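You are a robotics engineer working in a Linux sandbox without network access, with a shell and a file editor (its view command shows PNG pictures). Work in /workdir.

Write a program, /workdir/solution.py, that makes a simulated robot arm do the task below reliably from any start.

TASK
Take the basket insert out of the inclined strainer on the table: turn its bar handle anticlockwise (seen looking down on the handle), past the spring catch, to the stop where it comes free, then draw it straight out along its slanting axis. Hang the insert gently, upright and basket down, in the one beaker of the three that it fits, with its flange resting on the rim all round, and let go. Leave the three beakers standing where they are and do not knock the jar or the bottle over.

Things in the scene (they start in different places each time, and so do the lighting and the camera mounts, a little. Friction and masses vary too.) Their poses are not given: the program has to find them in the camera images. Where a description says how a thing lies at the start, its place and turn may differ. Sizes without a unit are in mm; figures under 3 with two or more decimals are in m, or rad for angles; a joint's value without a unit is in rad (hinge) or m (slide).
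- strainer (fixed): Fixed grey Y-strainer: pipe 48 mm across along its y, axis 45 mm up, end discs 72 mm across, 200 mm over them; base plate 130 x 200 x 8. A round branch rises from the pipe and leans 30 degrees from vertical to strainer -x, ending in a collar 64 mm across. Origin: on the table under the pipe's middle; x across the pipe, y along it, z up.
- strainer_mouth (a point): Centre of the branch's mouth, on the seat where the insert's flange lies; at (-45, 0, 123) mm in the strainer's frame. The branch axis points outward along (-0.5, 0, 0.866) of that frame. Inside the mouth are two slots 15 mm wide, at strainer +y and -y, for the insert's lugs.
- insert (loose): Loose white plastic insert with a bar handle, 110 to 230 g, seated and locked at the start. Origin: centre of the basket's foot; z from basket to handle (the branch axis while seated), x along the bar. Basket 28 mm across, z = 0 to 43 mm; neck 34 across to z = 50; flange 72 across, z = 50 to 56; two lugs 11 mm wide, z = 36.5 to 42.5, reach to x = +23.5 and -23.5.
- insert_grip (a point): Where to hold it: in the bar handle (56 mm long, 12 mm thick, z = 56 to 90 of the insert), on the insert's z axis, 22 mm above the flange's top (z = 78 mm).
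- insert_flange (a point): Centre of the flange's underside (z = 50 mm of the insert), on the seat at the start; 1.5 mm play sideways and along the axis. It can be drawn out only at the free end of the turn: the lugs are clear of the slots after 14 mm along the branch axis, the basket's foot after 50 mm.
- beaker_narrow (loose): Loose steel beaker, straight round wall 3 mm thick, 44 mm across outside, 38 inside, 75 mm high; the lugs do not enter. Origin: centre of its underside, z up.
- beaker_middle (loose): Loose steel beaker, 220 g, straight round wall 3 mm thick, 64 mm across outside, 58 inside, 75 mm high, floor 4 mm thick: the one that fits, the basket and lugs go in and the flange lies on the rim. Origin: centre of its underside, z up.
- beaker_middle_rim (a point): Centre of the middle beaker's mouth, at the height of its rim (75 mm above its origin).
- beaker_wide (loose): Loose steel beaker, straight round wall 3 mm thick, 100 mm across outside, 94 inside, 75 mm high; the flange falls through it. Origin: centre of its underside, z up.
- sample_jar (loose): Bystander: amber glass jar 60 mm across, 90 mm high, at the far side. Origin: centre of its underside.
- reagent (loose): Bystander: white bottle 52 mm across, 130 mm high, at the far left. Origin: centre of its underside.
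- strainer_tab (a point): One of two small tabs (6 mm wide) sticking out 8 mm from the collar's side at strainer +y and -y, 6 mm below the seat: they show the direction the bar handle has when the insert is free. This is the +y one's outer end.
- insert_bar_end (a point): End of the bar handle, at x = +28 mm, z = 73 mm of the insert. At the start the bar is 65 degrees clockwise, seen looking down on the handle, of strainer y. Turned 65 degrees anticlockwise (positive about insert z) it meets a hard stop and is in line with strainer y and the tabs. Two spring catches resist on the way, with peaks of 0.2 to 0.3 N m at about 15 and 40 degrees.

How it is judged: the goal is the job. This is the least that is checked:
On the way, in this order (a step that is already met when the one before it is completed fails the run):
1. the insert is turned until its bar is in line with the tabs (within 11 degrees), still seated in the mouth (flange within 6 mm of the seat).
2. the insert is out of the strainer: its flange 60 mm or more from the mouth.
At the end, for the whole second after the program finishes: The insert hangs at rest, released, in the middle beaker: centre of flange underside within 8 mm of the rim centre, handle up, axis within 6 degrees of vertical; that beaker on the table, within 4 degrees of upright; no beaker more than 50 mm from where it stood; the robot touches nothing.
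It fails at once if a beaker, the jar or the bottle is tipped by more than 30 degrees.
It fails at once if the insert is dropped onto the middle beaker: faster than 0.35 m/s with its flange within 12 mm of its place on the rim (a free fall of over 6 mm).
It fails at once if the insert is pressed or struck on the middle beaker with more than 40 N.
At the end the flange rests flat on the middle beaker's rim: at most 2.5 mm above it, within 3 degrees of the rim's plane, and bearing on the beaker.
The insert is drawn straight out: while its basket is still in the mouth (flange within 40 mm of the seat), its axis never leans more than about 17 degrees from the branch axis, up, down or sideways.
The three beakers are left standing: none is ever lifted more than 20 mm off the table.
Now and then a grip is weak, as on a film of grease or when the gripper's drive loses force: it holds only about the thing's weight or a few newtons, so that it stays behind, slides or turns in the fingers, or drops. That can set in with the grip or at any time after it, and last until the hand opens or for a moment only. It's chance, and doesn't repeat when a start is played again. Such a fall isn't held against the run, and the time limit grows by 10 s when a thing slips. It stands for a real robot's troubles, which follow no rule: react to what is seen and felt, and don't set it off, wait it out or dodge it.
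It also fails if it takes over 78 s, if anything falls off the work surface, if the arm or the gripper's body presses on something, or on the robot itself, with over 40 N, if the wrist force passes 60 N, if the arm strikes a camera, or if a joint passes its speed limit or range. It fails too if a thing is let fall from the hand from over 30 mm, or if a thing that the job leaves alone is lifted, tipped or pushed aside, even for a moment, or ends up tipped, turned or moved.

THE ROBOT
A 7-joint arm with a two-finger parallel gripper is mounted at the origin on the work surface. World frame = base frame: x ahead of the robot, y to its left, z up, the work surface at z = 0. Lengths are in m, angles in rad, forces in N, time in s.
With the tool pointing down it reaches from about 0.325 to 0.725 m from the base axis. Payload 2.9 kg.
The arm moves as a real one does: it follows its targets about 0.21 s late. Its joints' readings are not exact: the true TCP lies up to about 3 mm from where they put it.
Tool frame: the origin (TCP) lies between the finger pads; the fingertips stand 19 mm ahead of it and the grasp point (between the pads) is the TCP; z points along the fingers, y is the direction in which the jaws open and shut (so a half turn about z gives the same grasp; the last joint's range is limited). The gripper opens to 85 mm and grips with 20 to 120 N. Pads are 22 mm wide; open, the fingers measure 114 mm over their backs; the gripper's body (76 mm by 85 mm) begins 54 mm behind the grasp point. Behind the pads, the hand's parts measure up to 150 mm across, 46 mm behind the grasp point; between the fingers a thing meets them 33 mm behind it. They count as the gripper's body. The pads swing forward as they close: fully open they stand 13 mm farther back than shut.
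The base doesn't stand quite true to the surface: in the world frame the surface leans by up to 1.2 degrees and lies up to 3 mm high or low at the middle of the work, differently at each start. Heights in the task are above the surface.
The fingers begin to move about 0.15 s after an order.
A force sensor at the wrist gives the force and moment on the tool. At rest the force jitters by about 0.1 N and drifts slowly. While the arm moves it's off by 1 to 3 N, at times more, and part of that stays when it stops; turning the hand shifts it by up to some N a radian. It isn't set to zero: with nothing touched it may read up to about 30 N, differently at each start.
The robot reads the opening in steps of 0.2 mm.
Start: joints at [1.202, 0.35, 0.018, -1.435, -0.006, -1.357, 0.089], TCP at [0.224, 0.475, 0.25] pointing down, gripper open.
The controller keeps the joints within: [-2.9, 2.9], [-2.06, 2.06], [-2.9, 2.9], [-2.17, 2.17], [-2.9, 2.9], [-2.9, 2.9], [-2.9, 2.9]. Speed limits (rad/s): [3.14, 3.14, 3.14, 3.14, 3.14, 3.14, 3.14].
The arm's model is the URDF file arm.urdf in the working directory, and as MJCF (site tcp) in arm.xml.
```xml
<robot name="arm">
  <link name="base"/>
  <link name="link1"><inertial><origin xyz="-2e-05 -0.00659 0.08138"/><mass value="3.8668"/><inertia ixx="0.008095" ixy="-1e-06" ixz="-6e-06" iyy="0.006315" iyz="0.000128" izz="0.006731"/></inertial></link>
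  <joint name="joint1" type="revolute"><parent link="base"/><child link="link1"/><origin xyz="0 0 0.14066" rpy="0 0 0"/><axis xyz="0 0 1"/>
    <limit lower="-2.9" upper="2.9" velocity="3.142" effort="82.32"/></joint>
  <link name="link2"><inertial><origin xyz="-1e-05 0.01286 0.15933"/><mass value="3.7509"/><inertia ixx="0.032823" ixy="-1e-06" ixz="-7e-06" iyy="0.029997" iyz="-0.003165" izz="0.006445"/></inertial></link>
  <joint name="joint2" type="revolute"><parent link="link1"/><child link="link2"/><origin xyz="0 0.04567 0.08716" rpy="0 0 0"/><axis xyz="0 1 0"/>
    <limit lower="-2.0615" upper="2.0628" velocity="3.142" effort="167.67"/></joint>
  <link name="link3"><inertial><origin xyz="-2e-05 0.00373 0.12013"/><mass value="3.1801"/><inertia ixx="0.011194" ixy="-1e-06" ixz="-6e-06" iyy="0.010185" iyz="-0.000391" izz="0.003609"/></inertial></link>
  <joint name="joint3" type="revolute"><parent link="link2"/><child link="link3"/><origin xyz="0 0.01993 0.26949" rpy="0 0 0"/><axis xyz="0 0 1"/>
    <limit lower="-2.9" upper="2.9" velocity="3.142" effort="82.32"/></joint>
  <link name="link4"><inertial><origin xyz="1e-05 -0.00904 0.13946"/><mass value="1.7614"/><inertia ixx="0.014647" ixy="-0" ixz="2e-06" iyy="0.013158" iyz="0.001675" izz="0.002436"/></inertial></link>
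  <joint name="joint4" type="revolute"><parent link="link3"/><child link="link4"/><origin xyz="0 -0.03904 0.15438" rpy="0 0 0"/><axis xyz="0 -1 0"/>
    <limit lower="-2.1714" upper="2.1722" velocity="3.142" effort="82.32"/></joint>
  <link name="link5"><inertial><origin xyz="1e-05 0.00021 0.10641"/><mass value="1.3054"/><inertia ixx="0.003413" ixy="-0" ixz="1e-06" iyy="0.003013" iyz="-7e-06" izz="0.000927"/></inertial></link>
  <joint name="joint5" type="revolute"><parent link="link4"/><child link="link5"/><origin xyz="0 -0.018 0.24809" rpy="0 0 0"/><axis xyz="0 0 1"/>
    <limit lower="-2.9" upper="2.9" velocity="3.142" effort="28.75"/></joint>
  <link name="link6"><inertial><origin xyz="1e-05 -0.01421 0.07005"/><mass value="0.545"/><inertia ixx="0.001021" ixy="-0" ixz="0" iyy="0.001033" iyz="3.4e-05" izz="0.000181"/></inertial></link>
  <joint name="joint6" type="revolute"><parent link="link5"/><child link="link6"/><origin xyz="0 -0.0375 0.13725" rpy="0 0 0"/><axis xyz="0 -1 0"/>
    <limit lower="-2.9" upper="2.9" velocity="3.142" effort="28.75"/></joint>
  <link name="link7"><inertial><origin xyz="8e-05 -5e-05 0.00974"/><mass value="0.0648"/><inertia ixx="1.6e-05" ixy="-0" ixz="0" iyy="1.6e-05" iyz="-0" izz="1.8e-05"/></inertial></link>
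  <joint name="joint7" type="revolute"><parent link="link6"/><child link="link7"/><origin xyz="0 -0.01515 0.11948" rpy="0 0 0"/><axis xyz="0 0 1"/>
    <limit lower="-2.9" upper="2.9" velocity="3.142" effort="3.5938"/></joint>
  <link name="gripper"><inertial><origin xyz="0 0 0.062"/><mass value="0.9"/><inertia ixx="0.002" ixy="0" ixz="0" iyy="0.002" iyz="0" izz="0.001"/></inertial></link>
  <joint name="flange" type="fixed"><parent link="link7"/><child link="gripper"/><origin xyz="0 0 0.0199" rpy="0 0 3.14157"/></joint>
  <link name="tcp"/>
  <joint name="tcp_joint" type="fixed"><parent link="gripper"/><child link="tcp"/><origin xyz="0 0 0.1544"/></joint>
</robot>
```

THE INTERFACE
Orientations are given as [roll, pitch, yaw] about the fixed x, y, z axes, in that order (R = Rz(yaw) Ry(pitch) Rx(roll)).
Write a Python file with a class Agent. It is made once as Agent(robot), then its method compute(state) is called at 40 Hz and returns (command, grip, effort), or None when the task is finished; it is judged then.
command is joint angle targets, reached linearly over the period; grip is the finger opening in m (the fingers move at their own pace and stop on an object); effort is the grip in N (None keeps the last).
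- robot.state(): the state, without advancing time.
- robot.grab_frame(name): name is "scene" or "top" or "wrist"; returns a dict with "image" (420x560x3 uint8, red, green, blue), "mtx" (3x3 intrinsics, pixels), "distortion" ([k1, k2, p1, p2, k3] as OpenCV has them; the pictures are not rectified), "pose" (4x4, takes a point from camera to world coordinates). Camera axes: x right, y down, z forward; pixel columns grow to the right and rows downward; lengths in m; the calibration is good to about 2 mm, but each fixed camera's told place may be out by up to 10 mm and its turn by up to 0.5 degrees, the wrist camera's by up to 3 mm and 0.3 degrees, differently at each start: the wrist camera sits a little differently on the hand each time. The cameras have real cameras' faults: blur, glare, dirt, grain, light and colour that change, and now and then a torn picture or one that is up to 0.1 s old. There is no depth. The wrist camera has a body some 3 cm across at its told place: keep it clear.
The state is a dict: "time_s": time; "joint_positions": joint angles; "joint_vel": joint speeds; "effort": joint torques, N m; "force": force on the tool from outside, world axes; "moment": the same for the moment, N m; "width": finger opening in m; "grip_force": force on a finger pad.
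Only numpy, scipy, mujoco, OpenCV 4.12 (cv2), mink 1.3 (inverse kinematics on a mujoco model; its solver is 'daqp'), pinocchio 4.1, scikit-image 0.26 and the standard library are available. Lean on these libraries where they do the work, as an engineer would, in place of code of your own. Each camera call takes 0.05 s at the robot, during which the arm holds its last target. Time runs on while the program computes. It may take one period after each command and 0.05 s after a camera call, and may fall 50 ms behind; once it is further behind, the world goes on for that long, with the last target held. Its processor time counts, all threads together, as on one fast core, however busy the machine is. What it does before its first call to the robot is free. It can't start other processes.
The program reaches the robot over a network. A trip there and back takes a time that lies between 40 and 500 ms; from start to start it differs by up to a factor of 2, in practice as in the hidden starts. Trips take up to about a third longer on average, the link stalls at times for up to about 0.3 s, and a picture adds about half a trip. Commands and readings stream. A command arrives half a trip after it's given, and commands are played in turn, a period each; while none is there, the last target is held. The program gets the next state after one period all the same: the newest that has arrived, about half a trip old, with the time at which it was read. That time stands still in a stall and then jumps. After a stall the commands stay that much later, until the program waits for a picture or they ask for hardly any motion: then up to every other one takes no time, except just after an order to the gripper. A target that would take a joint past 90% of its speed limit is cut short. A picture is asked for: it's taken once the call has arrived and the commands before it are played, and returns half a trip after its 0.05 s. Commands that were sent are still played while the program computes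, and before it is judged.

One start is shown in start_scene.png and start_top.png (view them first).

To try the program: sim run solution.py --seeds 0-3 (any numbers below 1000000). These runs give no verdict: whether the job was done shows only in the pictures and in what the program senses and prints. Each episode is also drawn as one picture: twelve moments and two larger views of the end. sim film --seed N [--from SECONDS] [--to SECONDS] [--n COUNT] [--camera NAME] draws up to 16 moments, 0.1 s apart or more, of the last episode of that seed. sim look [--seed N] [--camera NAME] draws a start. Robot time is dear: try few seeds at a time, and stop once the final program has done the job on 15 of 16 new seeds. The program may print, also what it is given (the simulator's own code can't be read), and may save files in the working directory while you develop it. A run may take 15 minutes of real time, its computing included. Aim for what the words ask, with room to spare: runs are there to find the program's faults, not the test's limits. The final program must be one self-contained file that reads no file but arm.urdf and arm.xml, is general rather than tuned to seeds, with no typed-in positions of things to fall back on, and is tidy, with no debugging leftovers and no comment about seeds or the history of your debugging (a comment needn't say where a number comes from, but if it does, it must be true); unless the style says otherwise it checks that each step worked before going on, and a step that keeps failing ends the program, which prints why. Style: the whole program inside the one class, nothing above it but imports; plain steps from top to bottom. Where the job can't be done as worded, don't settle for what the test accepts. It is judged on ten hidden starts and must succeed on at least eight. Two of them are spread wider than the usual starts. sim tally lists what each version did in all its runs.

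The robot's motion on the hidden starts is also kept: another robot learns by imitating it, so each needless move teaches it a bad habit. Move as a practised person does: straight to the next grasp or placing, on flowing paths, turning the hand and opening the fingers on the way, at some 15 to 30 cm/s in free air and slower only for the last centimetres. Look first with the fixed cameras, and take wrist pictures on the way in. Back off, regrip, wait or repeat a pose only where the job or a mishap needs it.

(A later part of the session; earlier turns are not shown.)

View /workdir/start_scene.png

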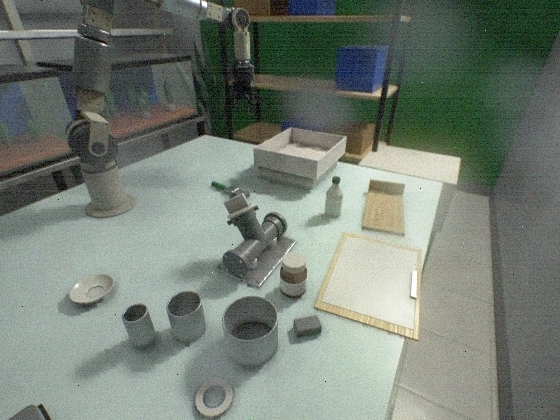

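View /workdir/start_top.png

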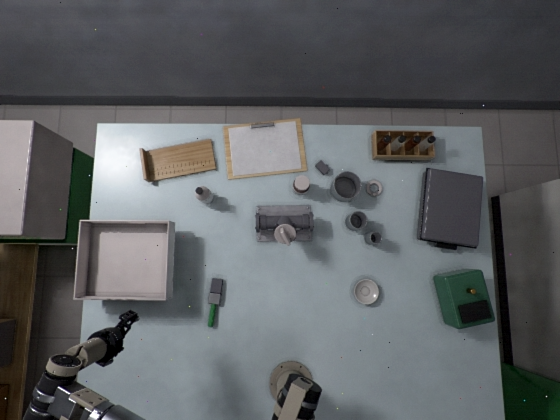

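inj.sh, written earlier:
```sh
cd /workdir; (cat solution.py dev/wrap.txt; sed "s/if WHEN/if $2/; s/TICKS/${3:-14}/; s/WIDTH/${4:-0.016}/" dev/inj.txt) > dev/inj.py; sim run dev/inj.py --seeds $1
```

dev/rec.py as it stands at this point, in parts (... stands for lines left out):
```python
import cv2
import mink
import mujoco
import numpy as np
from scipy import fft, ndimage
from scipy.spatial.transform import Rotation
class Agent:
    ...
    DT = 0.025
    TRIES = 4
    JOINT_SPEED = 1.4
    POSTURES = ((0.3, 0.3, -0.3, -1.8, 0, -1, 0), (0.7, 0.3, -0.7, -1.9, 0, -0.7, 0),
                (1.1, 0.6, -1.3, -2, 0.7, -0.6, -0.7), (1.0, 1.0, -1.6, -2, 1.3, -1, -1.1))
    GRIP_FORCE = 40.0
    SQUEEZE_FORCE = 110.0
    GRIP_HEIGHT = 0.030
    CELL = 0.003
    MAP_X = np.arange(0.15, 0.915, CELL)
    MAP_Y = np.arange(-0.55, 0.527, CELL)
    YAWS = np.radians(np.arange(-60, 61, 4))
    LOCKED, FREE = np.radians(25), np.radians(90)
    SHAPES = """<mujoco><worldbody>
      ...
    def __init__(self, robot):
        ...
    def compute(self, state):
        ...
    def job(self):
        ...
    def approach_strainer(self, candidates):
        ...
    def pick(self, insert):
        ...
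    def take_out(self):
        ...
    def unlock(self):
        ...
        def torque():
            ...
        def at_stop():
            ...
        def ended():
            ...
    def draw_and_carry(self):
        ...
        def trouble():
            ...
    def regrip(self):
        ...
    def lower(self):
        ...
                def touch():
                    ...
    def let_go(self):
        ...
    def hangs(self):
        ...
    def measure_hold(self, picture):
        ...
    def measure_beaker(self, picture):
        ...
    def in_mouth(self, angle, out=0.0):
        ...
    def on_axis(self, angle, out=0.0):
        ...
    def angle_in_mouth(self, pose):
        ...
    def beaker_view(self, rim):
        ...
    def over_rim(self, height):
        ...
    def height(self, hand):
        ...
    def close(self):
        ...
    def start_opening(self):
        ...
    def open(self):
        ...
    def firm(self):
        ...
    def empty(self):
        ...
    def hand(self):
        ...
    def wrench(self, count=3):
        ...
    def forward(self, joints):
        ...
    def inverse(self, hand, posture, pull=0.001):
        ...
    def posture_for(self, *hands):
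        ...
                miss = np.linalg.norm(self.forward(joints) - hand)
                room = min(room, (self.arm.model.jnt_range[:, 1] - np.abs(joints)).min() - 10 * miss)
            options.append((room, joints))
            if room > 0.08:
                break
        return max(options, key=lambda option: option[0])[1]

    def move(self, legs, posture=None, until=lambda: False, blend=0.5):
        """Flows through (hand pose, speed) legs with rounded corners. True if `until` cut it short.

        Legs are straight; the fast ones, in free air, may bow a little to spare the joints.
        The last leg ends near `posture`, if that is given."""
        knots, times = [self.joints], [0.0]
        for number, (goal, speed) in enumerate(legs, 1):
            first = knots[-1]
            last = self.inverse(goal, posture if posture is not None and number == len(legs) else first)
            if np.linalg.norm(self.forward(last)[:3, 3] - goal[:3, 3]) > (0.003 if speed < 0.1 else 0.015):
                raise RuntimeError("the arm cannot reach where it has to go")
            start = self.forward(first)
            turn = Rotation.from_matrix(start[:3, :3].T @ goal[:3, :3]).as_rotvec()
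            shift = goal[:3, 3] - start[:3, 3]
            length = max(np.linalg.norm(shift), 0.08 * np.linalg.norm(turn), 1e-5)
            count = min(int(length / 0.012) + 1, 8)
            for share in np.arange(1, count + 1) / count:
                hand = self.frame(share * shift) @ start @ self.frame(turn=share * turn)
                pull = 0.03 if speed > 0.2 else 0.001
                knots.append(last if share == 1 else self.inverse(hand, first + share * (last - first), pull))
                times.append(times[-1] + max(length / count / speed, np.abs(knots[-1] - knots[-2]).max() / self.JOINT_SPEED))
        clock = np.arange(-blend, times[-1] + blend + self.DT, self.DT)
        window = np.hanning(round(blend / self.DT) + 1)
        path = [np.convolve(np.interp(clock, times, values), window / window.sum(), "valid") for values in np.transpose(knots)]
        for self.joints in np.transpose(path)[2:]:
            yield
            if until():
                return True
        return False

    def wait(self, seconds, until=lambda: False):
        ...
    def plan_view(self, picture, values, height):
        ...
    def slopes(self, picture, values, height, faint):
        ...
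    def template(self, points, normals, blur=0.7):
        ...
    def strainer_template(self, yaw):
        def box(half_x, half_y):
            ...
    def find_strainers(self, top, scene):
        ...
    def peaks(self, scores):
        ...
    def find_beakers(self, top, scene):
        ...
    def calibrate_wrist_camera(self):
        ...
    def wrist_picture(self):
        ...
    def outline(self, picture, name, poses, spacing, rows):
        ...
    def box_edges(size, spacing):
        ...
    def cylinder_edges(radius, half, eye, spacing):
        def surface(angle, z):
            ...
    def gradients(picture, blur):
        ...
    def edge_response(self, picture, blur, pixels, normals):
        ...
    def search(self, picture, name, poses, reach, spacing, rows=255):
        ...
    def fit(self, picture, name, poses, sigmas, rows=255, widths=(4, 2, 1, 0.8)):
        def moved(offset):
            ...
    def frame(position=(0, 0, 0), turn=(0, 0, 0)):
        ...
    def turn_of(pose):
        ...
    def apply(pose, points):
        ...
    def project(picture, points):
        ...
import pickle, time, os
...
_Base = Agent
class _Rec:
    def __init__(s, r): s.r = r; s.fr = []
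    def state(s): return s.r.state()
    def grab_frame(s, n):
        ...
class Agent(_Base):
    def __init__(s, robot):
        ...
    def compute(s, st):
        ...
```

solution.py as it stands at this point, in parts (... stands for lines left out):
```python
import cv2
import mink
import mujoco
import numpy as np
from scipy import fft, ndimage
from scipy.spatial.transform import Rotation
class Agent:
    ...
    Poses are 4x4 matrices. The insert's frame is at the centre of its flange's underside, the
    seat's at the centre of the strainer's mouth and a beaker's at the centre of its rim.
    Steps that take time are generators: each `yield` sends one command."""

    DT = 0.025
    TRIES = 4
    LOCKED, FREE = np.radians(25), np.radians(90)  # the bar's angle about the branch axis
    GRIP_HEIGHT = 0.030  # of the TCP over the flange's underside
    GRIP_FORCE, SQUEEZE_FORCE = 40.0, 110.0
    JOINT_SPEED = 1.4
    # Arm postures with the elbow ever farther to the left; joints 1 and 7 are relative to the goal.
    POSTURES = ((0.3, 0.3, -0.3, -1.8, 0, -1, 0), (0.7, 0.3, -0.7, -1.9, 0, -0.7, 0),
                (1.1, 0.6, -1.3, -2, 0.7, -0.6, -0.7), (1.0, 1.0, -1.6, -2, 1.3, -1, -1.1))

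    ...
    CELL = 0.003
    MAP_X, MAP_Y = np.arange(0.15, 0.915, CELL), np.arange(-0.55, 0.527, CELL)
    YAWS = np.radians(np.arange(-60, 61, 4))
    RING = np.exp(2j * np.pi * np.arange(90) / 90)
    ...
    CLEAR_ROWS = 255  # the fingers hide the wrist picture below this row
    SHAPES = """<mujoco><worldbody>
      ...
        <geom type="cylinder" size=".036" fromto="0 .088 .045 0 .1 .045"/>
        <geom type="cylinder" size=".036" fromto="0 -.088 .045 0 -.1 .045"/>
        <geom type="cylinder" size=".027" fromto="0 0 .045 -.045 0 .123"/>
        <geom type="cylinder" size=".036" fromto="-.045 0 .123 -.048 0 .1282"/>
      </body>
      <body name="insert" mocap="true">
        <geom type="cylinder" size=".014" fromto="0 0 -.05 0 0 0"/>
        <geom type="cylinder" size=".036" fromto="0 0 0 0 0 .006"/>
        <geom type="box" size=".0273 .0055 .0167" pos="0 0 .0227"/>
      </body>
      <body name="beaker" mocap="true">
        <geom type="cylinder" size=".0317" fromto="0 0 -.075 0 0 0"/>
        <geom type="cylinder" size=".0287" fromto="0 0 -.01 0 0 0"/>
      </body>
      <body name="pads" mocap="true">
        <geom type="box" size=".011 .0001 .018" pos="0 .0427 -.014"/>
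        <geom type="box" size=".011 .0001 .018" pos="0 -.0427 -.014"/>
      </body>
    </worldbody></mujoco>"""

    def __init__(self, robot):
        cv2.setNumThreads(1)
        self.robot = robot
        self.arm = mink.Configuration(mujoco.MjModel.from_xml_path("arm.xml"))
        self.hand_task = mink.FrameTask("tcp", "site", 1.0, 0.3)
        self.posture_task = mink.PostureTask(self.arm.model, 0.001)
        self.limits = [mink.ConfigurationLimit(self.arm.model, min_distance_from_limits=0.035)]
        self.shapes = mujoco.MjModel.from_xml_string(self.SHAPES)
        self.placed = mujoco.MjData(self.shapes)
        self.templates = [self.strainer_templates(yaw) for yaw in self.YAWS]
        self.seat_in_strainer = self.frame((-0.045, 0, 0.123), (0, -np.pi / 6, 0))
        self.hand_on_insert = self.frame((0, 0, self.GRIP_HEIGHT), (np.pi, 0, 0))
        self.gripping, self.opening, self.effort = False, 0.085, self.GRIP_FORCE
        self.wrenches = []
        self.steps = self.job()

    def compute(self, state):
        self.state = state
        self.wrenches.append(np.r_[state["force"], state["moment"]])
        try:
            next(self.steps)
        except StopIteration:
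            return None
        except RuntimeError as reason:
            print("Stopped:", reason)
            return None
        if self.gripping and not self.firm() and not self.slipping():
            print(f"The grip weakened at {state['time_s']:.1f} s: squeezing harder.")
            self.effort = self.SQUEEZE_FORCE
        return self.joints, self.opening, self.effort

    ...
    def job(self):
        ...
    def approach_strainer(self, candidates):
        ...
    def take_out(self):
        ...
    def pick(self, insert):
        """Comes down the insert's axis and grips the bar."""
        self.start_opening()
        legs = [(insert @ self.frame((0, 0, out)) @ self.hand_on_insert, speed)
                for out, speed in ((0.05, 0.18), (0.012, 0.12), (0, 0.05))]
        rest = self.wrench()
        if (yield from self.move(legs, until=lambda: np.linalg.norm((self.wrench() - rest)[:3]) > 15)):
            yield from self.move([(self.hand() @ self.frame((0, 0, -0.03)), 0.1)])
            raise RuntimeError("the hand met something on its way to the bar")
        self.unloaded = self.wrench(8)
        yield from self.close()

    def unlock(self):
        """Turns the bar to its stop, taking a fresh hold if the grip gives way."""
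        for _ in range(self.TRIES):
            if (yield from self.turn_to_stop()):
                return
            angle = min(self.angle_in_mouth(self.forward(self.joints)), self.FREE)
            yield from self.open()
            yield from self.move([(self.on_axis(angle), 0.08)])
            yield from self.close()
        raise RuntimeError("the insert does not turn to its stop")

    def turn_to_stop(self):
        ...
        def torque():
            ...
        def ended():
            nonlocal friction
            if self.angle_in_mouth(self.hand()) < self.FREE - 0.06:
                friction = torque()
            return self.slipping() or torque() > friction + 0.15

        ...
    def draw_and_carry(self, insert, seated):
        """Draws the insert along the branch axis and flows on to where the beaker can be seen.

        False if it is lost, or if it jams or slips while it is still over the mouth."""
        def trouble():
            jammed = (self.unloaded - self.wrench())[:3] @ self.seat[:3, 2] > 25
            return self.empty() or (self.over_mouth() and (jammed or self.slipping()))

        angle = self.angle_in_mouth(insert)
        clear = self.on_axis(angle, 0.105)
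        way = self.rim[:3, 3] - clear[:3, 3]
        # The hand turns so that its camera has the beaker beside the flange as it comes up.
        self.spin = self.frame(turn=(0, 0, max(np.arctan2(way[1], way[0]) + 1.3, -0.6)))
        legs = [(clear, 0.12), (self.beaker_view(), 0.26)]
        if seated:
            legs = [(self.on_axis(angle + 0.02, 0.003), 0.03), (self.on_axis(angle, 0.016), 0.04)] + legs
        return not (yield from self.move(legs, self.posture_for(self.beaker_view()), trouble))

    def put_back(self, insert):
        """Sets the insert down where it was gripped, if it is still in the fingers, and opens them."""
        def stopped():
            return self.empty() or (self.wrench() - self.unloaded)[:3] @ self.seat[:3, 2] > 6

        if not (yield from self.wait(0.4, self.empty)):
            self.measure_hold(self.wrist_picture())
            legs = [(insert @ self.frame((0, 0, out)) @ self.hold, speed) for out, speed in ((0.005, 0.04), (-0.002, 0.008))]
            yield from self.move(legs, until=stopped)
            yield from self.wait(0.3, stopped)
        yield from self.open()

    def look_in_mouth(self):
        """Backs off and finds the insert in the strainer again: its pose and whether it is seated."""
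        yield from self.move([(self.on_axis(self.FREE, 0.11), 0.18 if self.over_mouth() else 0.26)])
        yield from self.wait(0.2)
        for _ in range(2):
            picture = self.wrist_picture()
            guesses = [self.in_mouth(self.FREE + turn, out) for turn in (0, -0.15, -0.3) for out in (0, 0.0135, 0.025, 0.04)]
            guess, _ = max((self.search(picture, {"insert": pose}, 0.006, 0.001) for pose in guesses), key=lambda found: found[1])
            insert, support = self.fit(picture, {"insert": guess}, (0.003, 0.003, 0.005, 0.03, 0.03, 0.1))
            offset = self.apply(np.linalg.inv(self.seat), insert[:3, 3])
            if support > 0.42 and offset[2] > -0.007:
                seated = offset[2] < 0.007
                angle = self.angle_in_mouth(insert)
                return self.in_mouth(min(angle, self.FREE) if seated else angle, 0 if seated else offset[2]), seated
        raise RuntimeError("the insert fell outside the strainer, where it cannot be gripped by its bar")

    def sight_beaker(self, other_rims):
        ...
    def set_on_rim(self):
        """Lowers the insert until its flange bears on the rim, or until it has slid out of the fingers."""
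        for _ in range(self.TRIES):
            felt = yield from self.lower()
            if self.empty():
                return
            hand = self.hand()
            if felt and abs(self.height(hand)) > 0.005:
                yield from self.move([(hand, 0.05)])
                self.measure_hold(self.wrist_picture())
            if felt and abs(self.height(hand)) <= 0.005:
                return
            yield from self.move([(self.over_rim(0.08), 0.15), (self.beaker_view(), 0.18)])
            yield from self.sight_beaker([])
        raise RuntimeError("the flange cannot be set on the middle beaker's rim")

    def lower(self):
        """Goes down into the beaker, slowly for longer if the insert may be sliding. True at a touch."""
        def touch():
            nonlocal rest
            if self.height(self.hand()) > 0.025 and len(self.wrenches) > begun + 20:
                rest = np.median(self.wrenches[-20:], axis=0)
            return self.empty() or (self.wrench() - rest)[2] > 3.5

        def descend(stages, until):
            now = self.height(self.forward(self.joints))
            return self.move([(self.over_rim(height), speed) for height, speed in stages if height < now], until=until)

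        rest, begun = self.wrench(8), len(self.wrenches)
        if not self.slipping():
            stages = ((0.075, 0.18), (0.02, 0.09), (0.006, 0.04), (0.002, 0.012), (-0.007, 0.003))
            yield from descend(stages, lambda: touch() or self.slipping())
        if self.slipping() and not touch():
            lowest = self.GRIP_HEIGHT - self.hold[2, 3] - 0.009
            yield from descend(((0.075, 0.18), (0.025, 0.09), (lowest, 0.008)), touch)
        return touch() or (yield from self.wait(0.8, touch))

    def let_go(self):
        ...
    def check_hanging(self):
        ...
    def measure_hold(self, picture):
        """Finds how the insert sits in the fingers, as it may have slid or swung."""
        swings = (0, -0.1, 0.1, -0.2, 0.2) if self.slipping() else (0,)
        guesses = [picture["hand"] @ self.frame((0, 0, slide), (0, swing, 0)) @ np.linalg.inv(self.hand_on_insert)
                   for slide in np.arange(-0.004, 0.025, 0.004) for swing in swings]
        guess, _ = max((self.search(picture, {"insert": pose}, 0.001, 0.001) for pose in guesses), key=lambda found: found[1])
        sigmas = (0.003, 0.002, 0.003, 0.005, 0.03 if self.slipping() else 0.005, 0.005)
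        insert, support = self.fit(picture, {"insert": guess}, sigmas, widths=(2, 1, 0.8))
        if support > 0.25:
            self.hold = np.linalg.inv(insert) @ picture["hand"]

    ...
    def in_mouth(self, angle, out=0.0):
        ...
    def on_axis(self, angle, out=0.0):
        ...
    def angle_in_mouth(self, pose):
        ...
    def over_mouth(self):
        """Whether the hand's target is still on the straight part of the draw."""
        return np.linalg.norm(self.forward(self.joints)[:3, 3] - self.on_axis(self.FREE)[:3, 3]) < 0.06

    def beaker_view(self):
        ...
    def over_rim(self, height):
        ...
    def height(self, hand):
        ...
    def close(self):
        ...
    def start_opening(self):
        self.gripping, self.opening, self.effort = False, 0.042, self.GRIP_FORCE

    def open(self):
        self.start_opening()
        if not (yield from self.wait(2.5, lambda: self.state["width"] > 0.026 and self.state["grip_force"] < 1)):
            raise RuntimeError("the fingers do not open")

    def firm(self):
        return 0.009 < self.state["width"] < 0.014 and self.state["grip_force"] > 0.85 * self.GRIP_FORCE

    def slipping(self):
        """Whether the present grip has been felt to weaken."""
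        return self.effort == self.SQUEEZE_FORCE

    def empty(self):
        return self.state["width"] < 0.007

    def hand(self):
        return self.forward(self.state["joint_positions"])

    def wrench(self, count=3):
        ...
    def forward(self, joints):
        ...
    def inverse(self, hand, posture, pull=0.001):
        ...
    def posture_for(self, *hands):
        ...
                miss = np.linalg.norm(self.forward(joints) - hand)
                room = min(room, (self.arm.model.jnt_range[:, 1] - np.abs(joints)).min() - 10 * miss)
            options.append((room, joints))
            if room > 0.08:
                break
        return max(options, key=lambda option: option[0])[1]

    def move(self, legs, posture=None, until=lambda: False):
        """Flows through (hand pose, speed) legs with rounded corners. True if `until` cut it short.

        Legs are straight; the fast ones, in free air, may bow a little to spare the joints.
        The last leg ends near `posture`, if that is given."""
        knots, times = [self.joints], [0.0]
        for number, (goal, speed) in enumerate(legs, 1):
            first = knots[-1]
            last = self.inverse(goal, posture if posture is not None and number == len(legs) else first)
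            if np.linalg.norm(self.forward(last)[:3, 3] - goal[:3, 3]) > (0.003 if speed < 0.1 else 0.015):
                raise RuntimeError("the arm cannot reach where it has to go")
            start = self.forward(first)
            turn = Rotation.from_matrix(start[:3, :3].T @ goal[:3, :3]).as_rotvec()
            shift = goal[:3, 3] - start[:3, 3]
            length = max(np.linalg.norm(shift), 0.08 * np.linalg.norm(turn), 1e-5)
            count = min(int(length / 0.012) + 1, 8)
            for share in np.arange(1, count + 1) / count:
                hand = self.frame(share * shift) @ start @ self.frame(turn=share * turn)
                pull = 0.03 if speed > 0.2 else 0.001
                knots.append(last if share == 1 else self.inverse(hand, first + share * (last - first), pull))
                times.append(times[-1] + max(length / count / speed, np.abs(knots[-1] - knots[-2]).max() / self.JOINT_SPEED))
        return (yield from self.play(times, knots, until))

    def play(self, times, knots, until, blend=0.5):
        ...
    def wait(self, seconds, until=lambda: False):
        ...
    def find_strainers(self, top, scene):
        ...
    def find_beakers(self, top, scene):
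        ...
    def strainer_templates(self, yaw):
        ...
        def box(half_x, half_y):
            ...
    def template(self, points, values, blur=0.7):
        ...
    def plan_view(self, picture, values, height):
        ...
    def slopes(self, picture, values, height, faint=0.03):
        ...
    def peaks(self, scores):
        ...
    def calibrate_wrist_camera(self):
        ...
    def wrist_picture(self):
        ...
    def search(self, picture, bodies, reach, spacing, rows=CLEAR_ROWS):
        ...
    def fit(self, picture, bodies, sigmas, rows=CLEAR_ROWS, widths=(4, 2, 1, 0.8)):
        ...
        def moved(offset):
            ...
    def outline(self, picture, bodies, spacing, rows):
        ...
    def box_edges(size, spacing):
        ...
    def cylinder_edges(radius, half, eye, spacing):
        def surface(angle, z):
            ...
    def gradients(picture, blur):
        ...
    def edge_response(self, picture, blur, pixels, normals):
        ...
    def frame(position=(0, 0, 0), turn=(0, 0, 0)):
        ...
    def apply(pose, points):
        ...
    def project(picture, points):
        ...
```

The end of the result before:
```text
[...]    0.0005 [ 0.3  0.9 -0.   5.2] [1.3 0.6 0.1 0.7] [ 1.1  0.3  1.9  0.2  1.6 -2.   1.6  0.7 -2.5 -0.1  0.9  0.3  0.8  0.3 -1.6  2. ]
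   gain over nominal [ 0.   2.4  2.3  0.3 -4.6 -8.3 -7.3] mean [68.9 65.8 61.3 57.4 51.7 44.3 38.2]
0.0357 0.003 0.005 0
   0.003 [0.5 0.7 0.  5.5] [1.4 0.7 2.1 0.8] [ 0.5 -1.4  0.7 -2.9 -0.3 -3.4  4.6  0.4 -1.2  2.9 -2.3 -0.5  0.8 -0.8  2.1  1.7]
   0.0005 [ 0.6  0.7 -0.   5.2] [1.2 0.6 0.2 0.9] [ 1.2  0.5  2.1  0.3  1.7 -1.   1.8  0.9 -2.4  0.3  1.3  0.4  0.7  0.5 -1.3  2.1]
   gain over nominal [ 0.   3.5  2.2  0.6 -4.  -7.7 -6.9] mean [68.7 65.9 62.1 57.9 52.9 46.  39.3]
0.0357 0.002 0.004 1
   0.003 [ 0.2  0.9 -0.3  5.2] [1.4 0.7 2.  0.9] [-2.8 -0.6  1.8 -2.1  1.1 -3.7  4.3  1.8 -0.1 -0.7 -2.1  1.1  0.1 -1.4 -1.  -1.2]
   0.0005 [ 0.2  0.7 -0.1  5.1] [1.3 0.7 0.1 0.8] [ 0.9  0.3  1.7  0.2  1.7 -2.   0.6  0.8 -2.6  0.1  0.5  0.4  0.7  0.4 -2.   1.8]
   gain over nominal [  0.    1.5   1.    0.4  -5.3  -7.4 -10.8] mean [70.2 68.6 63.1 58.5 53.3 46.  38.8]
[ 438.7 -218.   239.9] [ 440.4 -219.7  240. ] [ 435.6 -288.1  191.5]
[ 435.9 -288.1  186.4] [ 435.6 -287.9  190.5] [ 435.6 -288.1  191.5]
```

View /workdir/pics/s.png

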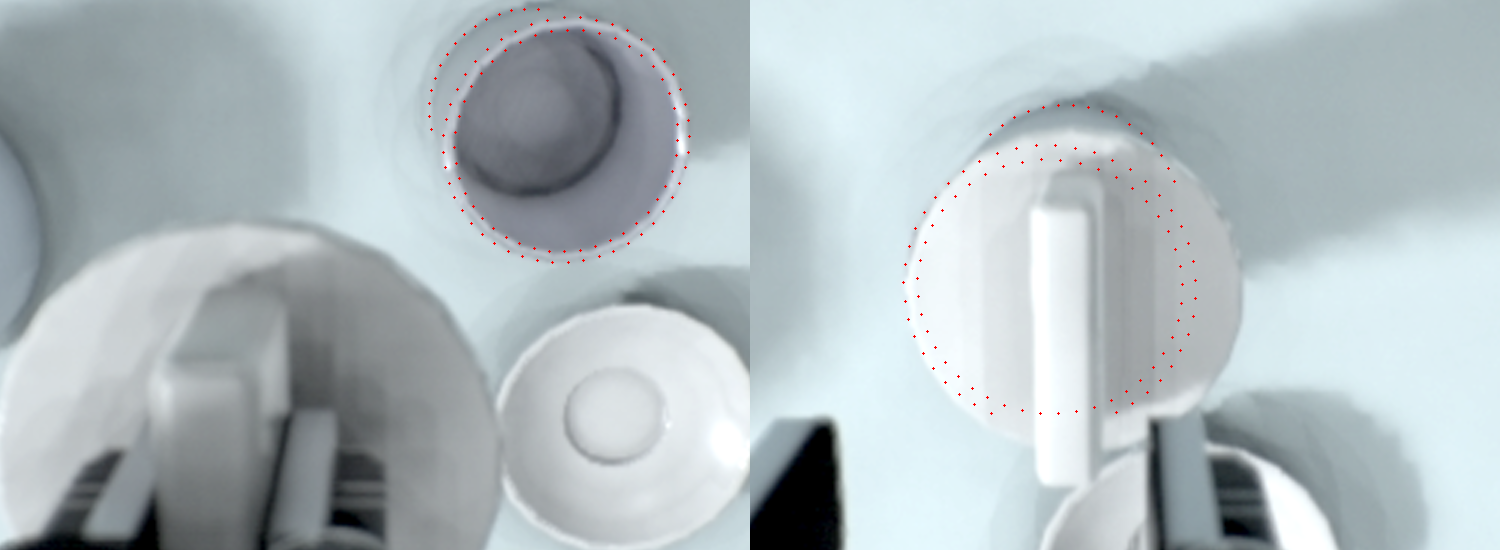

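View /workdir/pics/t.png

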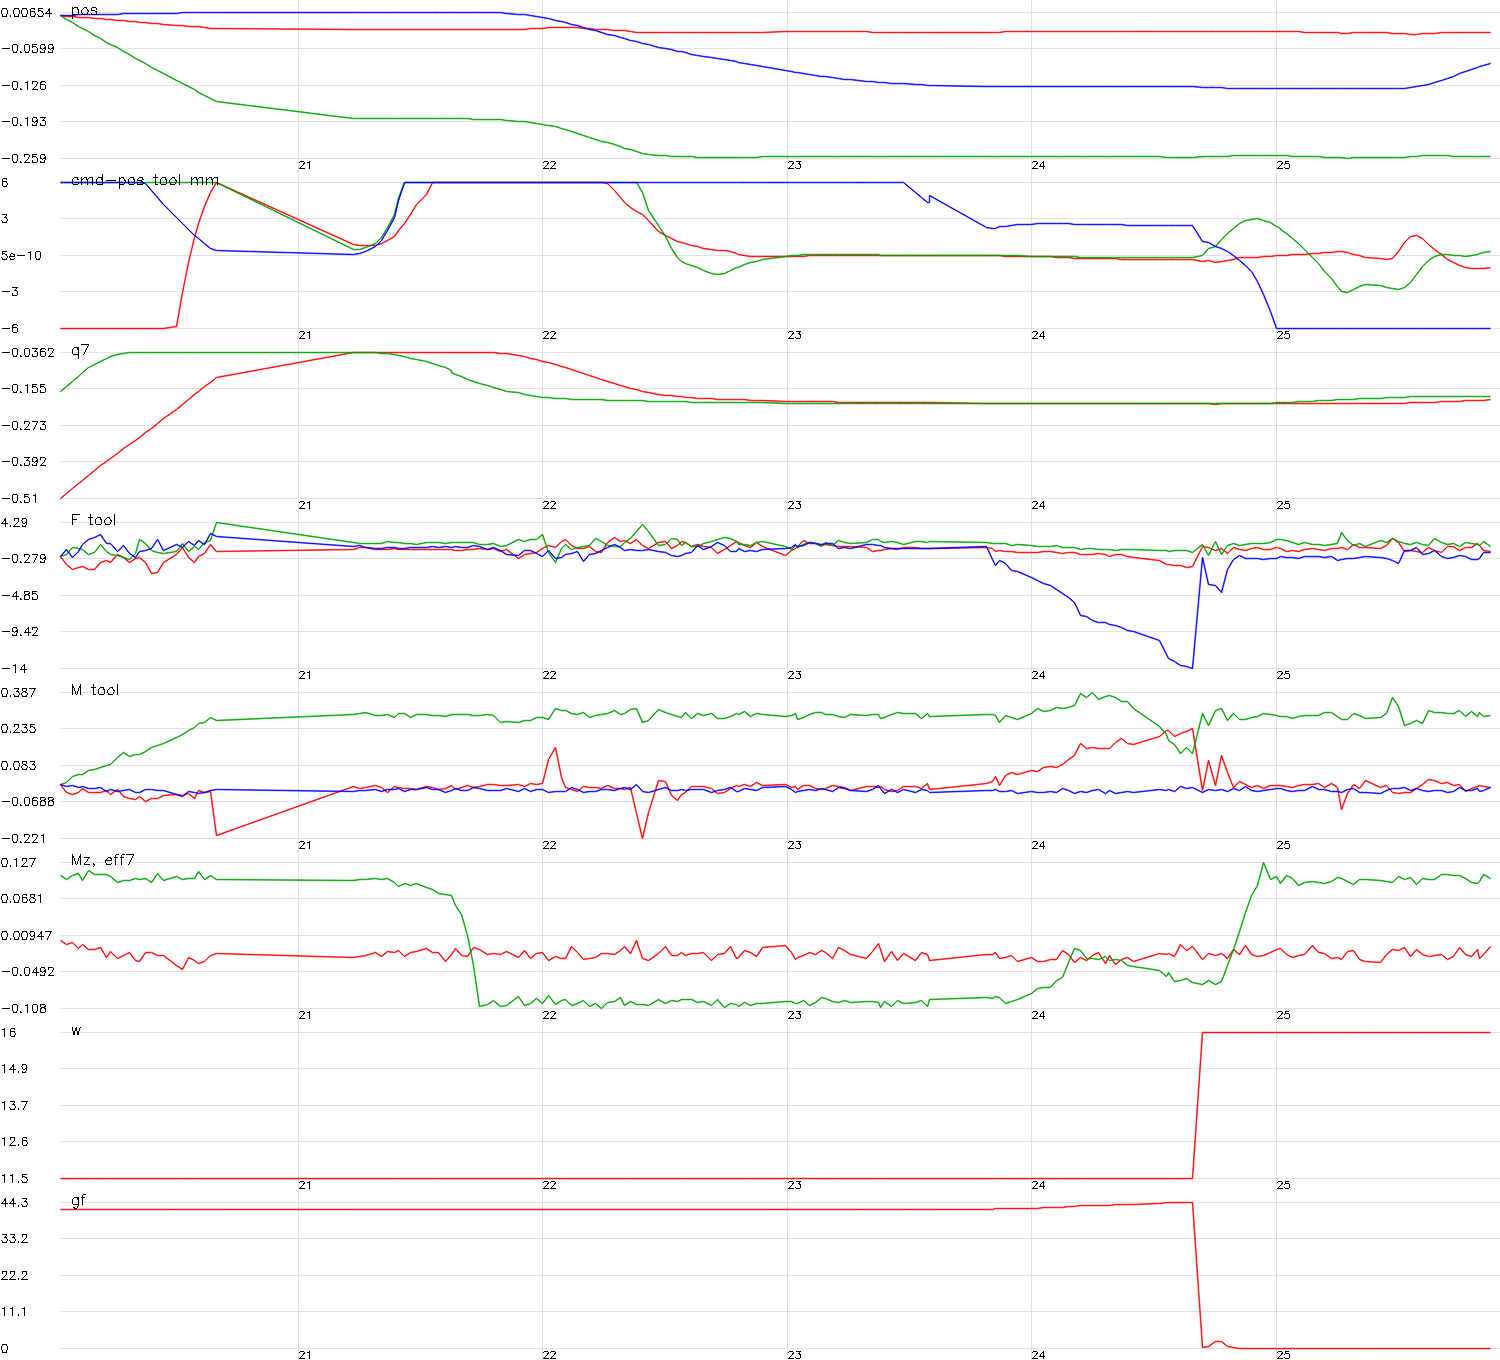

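```bash
cd /workdir; python - <<'E'
s=open('solution.py').read()
def rep(a,b):
    global s
    assert s.count(a)>=1,a
    s=s.replace(a,b)
def between(a,b,new):
    global s
    i=s.index(a);j=s.index(b,i);s=s[:i]+new+s[j:]
rep("GRIP_HEIGHT = 0.030","GRIP_HEIGHT = 0.032")
rep('size=".036" fromto="0 0 0 0 0 .006"','size=".0358" fromto="0 0 .001 0 0 .005"')
rep('pos="0 .0427 -.014"','pos=".0008 .0427 -.0147"');rep('pos="0 -.0427 -.014"','pos=".0008 -.0427 -.0147"')
between('        if self.gripping and not self.firm() and not self.slipping():','        return self.joints, self.opening','''        if self.gripping and not self.slipping and not self.firm():
            print(f"The grip weakened at {state['time_s']:.1f} s.")
            self.slipping = True
        if self.slipping and not self.over_mouth():
            self.effort = self.SQUEEZE_FORCE
''')
between('    def slipping(self):','    def empty(self):','')
rep('self.slipping()','self.slipping')
rep("        self.gripping, self.opening, self.effort = False, 0.085, self.GRIP_FORCE\n","        self.opening, self.effort = 0.085, self.GRIP_FORCE\n        self.gripping = self.slipping = False  # slipping: the present grip has been felt to weaken\n        self.hold = self.hand_on_insert  # the hand's pose on the held insert\n")
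rep("        self.gripping, self.opening, self.effort = False, 0.042, self.GRIP_FORCE\n","        self.opening, self.effort = 0.042, self.GRIP_FORCE\n        self.gripping = self.slipping = False\n")
between("            angle = min(self.angle_in_mouth(self.forward(self.joints)), self.FREE)","            yield from self.close()\n        raise RuntimeError(\"the insert does not turn",'''            angle = self.angle_in_mouth(self.forward(self.joints))
            yield from self.wait(0.8, lambda: self.angle_in_mouth(self.hand()) > angle - 0.02)
            # A bar that lags behind the hand prises the pads apart.
            lags = np.linspace(0, 0.9, 10)
            lag = np.interp(self.state["width"], 0.012 / np.cos(lags) + 0.022 * np.tan(lags), lags)
            yield from self.open()
            yield from self.move([(self.on_axis(np.clip(angle - lag, self.LOCKED, self.FREE)), 0.08)])
''')
between("        if not (yield from self.wait(0.4, self.empty)):","        yield from self.open()\n\n    def look_in_mouth",'''        if not (yield from self.wait(0.4, self.empty)):
            yield from self.move([(insert @ self.hand_on_insert, 0.007)], until=stopped)
''')
rep("self.on_axis(self.FREE)[:3, 3]) < 0.06","self.on_axis(self.FREE)[:3, 3]) < 0.045")
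between("                seated = offset[2] < 0.007","        raise RuntimeError(\"the insert fell",'''                angle = self.angle_in_mouth(insert)
                if offset[2] < 0.007:
                    return self.in_mouth(min(angle, self.FREE)), True
                return self.seat @ self.frame(offset, (0, 0, angle)), False
''')
rep("the insert fell outside the strainer, where it cannot be gripped by its bar","the insert slipped out of the fingers and is not in the strainer")
between("            hand = self.hand()\n            if felt and abs","            yield from self.move([(self.over_rim(0.08)",'''            if felt:
                # Unloaded, the arm does not spring onto the flange when the fingers open.
                hand = self.hand()
                yield from self.move([(self.frame((0, 0, 0.0005)) @ hand, 0.05)], blend=0.15)
                if self.height(hand) > 0.006:
                    self.measure_hold(self.wrist_picture())
                if self.height(hand) < 0.007:
                    return
''')
rep("def move(self, legs, posture=None, until=lambda: False):","def move(self, legs, posture=None, until=lambda: False, blend=0.5):")
rep("self.play(times, knots, until))","self.play(times, knots, until, blend))")
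rep("(-0.007, 0.003))","(-0.01, 0.003))");rep("self.hold[2, 3] - 0.009","self.hold[2, 3] - 0.012")
between("        swings = (0, -0.1","        insert, support = self.fit(picture, {\"insert\": guess}, sigmas",'''        def found(slide, swing):
            pose = picture["hand"] @ self.frame((0, 0, slide), (0, swing, 0)) @ np.linalg.inv(self.hand_on_insert)
            return self.search(picture, {"insert": pose}, 0.002, 0.001)

        guess, match = found(0, 0)
        swings = (0, -0.1, 0.1, -0.2, 0.2) if self.slipping else (0,)
        others = [found(slide, swing) for slide in np.arange(0, 0.029, 0.004) for swing in swings]
        other, other_match = max(others, key=lambda entry: entry[1])
        if other_match > match + 0.06:
            guess = other
        loose = self.slipping or guess is other
        sigmas = (0.003, 0.002, 0.003, 0.005, 0.03, 0.005) if loose else (0.002, 0.001, 0.001, 0.005, 0.005, 0.005)
''')
open('solution.py','w').write(s)
E
sed -i 's/- \.03$/- .032/' dev/inj.txt
f(){ echo "=== $2"; bash dev/inj.sh "$@" | grep -vE "pads|drawn|1 run|printed|pkl"; }
f 17 "ang > 45" 30; f 19 "d > .045" 14; f 20 "d > .02" 20 0;  f 22 "d > .15" 20 0; f 23 "d > .025" 6
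```

```text
=== ang > 45
seed 17: ran (23.67 s, 0.62 s of it while the program computed)
  peaks (forces smoothed over 0.04 s; joint_speed as a share of its limit): {'wrist_N': 11.9, 'joint_speed': 0.41}
    3.3 strainer [479.3 259.9   3.9] [-0.6 -0.2] 0.6
    INJECT 6.5667
    The grip weakened at 7.1 s.
    7.2 turned False 42.9
    11.3 turned True 91.8
    14.7 insert [ 2.7 -0.3  0.2] [-0.  -0.1] 0.43
    14.7 beaker [ 521.6 -195.1   74.2] [-0.2 -0.4] 0.77
    19.8 touch True -2.7
    21.8 insert [-1.3 -0.3 -2.2] [-0.1  0.8] 0.65
    Done: the insert hangs in the middle beaker.
=== d > .045
seed 19: ran (20.94 s, 0.51 s of it while the program computed)
  peaks (forces smoothed over 0.04 s; joint_speed as a share of its limit): {'wrist_N': 19.51, 'joint_speed': 0.45}
    2.9 strainer [448.1 271.   -0.9] [-1.2  0.1] 0.6
    7.6 turned True 92.5
    INJECT 8.5667
    The grip weakened at 9.0 s.
    11.1 insert [-4.5  2.3 40.3] [0.1 0.6] 0.44
    No firm grip at 13.8 s: gripping again.
    No firm grip at 15.3 s: gripping again.
    No firm grip at 17.2 s: gripping again.
    No firm grip at 18.9 s: gripping again.
    Stopped: the fingers get no firm hold of the bar
=== d > .02
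seed 20: ran (24.29 s, 0.47 s of it while the program computed)
  peaks (forces smoothed over 0.04 s; joint_speed as a share of its limit): {'wrist_N': 32.63, 'joint_speed': 0.39}
    3.7 strainer [611.5 195.7  -5.9] [-0.8  1.2] 0.57
    8.9 turned True 92.5
    INJECT 9.6667
    The grip weakened at 9.7 s.
    14.3 insert [-4.5  3.4 44.6] [0.  0.8] 0.48
    No firm grip at 16.9 s: gripping again.
    No firm grip at 18.7 s: gripping again.
    No firm grip at 20.3 s: gripping again.
    No firm grip at 22.0 s: gripping again.
    Stopped: the fingers get no firm hold of the bar
=== d > .15
seed 22: ran (22.82 s, 0.76 s of it while the program computed)
  peaks (forces smoothed over 0.04 s; joint_speed as a share of its limit): {'wrist_N': 27.11, 'joint_speed': 0.48}
    4.2 strainer [526.7  58.5  -2.9] [-0.2  0.5] 0.57
    9.2 turned True 92.6
    INJECT 12.3917
    The grip weakened at 12.4 s.
    12.9 insert [ 0.7  0.6 -0.4] [-0.8  0. ] 0.54
    12.9 beaker [ 440.3 -127.7   75.4] [0.5 0.4] 0.82
    18.8 touch True -1.7
    20.9 insert [ 0.6 -0.4 -0.3] [0.1 0.5] 0.65
    Done: the insert hangs in the middle beaker.
=== d > .025
seed 23: ran (19.52 s, 0.53 s of it while the program computed)
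  peaks (forces smoothed over 0.04 s; joint_speed as a share of its limit): {'wrist_N': 20.28, 'joint_speed': 0.79}
    2.9 strainer [477.3 228.5  -2. ] [-1.   1.3] 0.64
    7.7 turned True 92.5
    INJECT 8.4167
    The grip weakened at 9.0 s.
    10.6 insert [  0.2  -1.3 -20.5] [ 0.8 -0.1] 0.47
    10.6 beaker [486.7 -45.1  76.7] [0.  0.7] 0.74
    15.7 touch True 3.2
    17.6 insert [-1.1  0.7  0.1] [-0.   1.5] 0.66
    Done: the insert hangs in the middle beaker.
```

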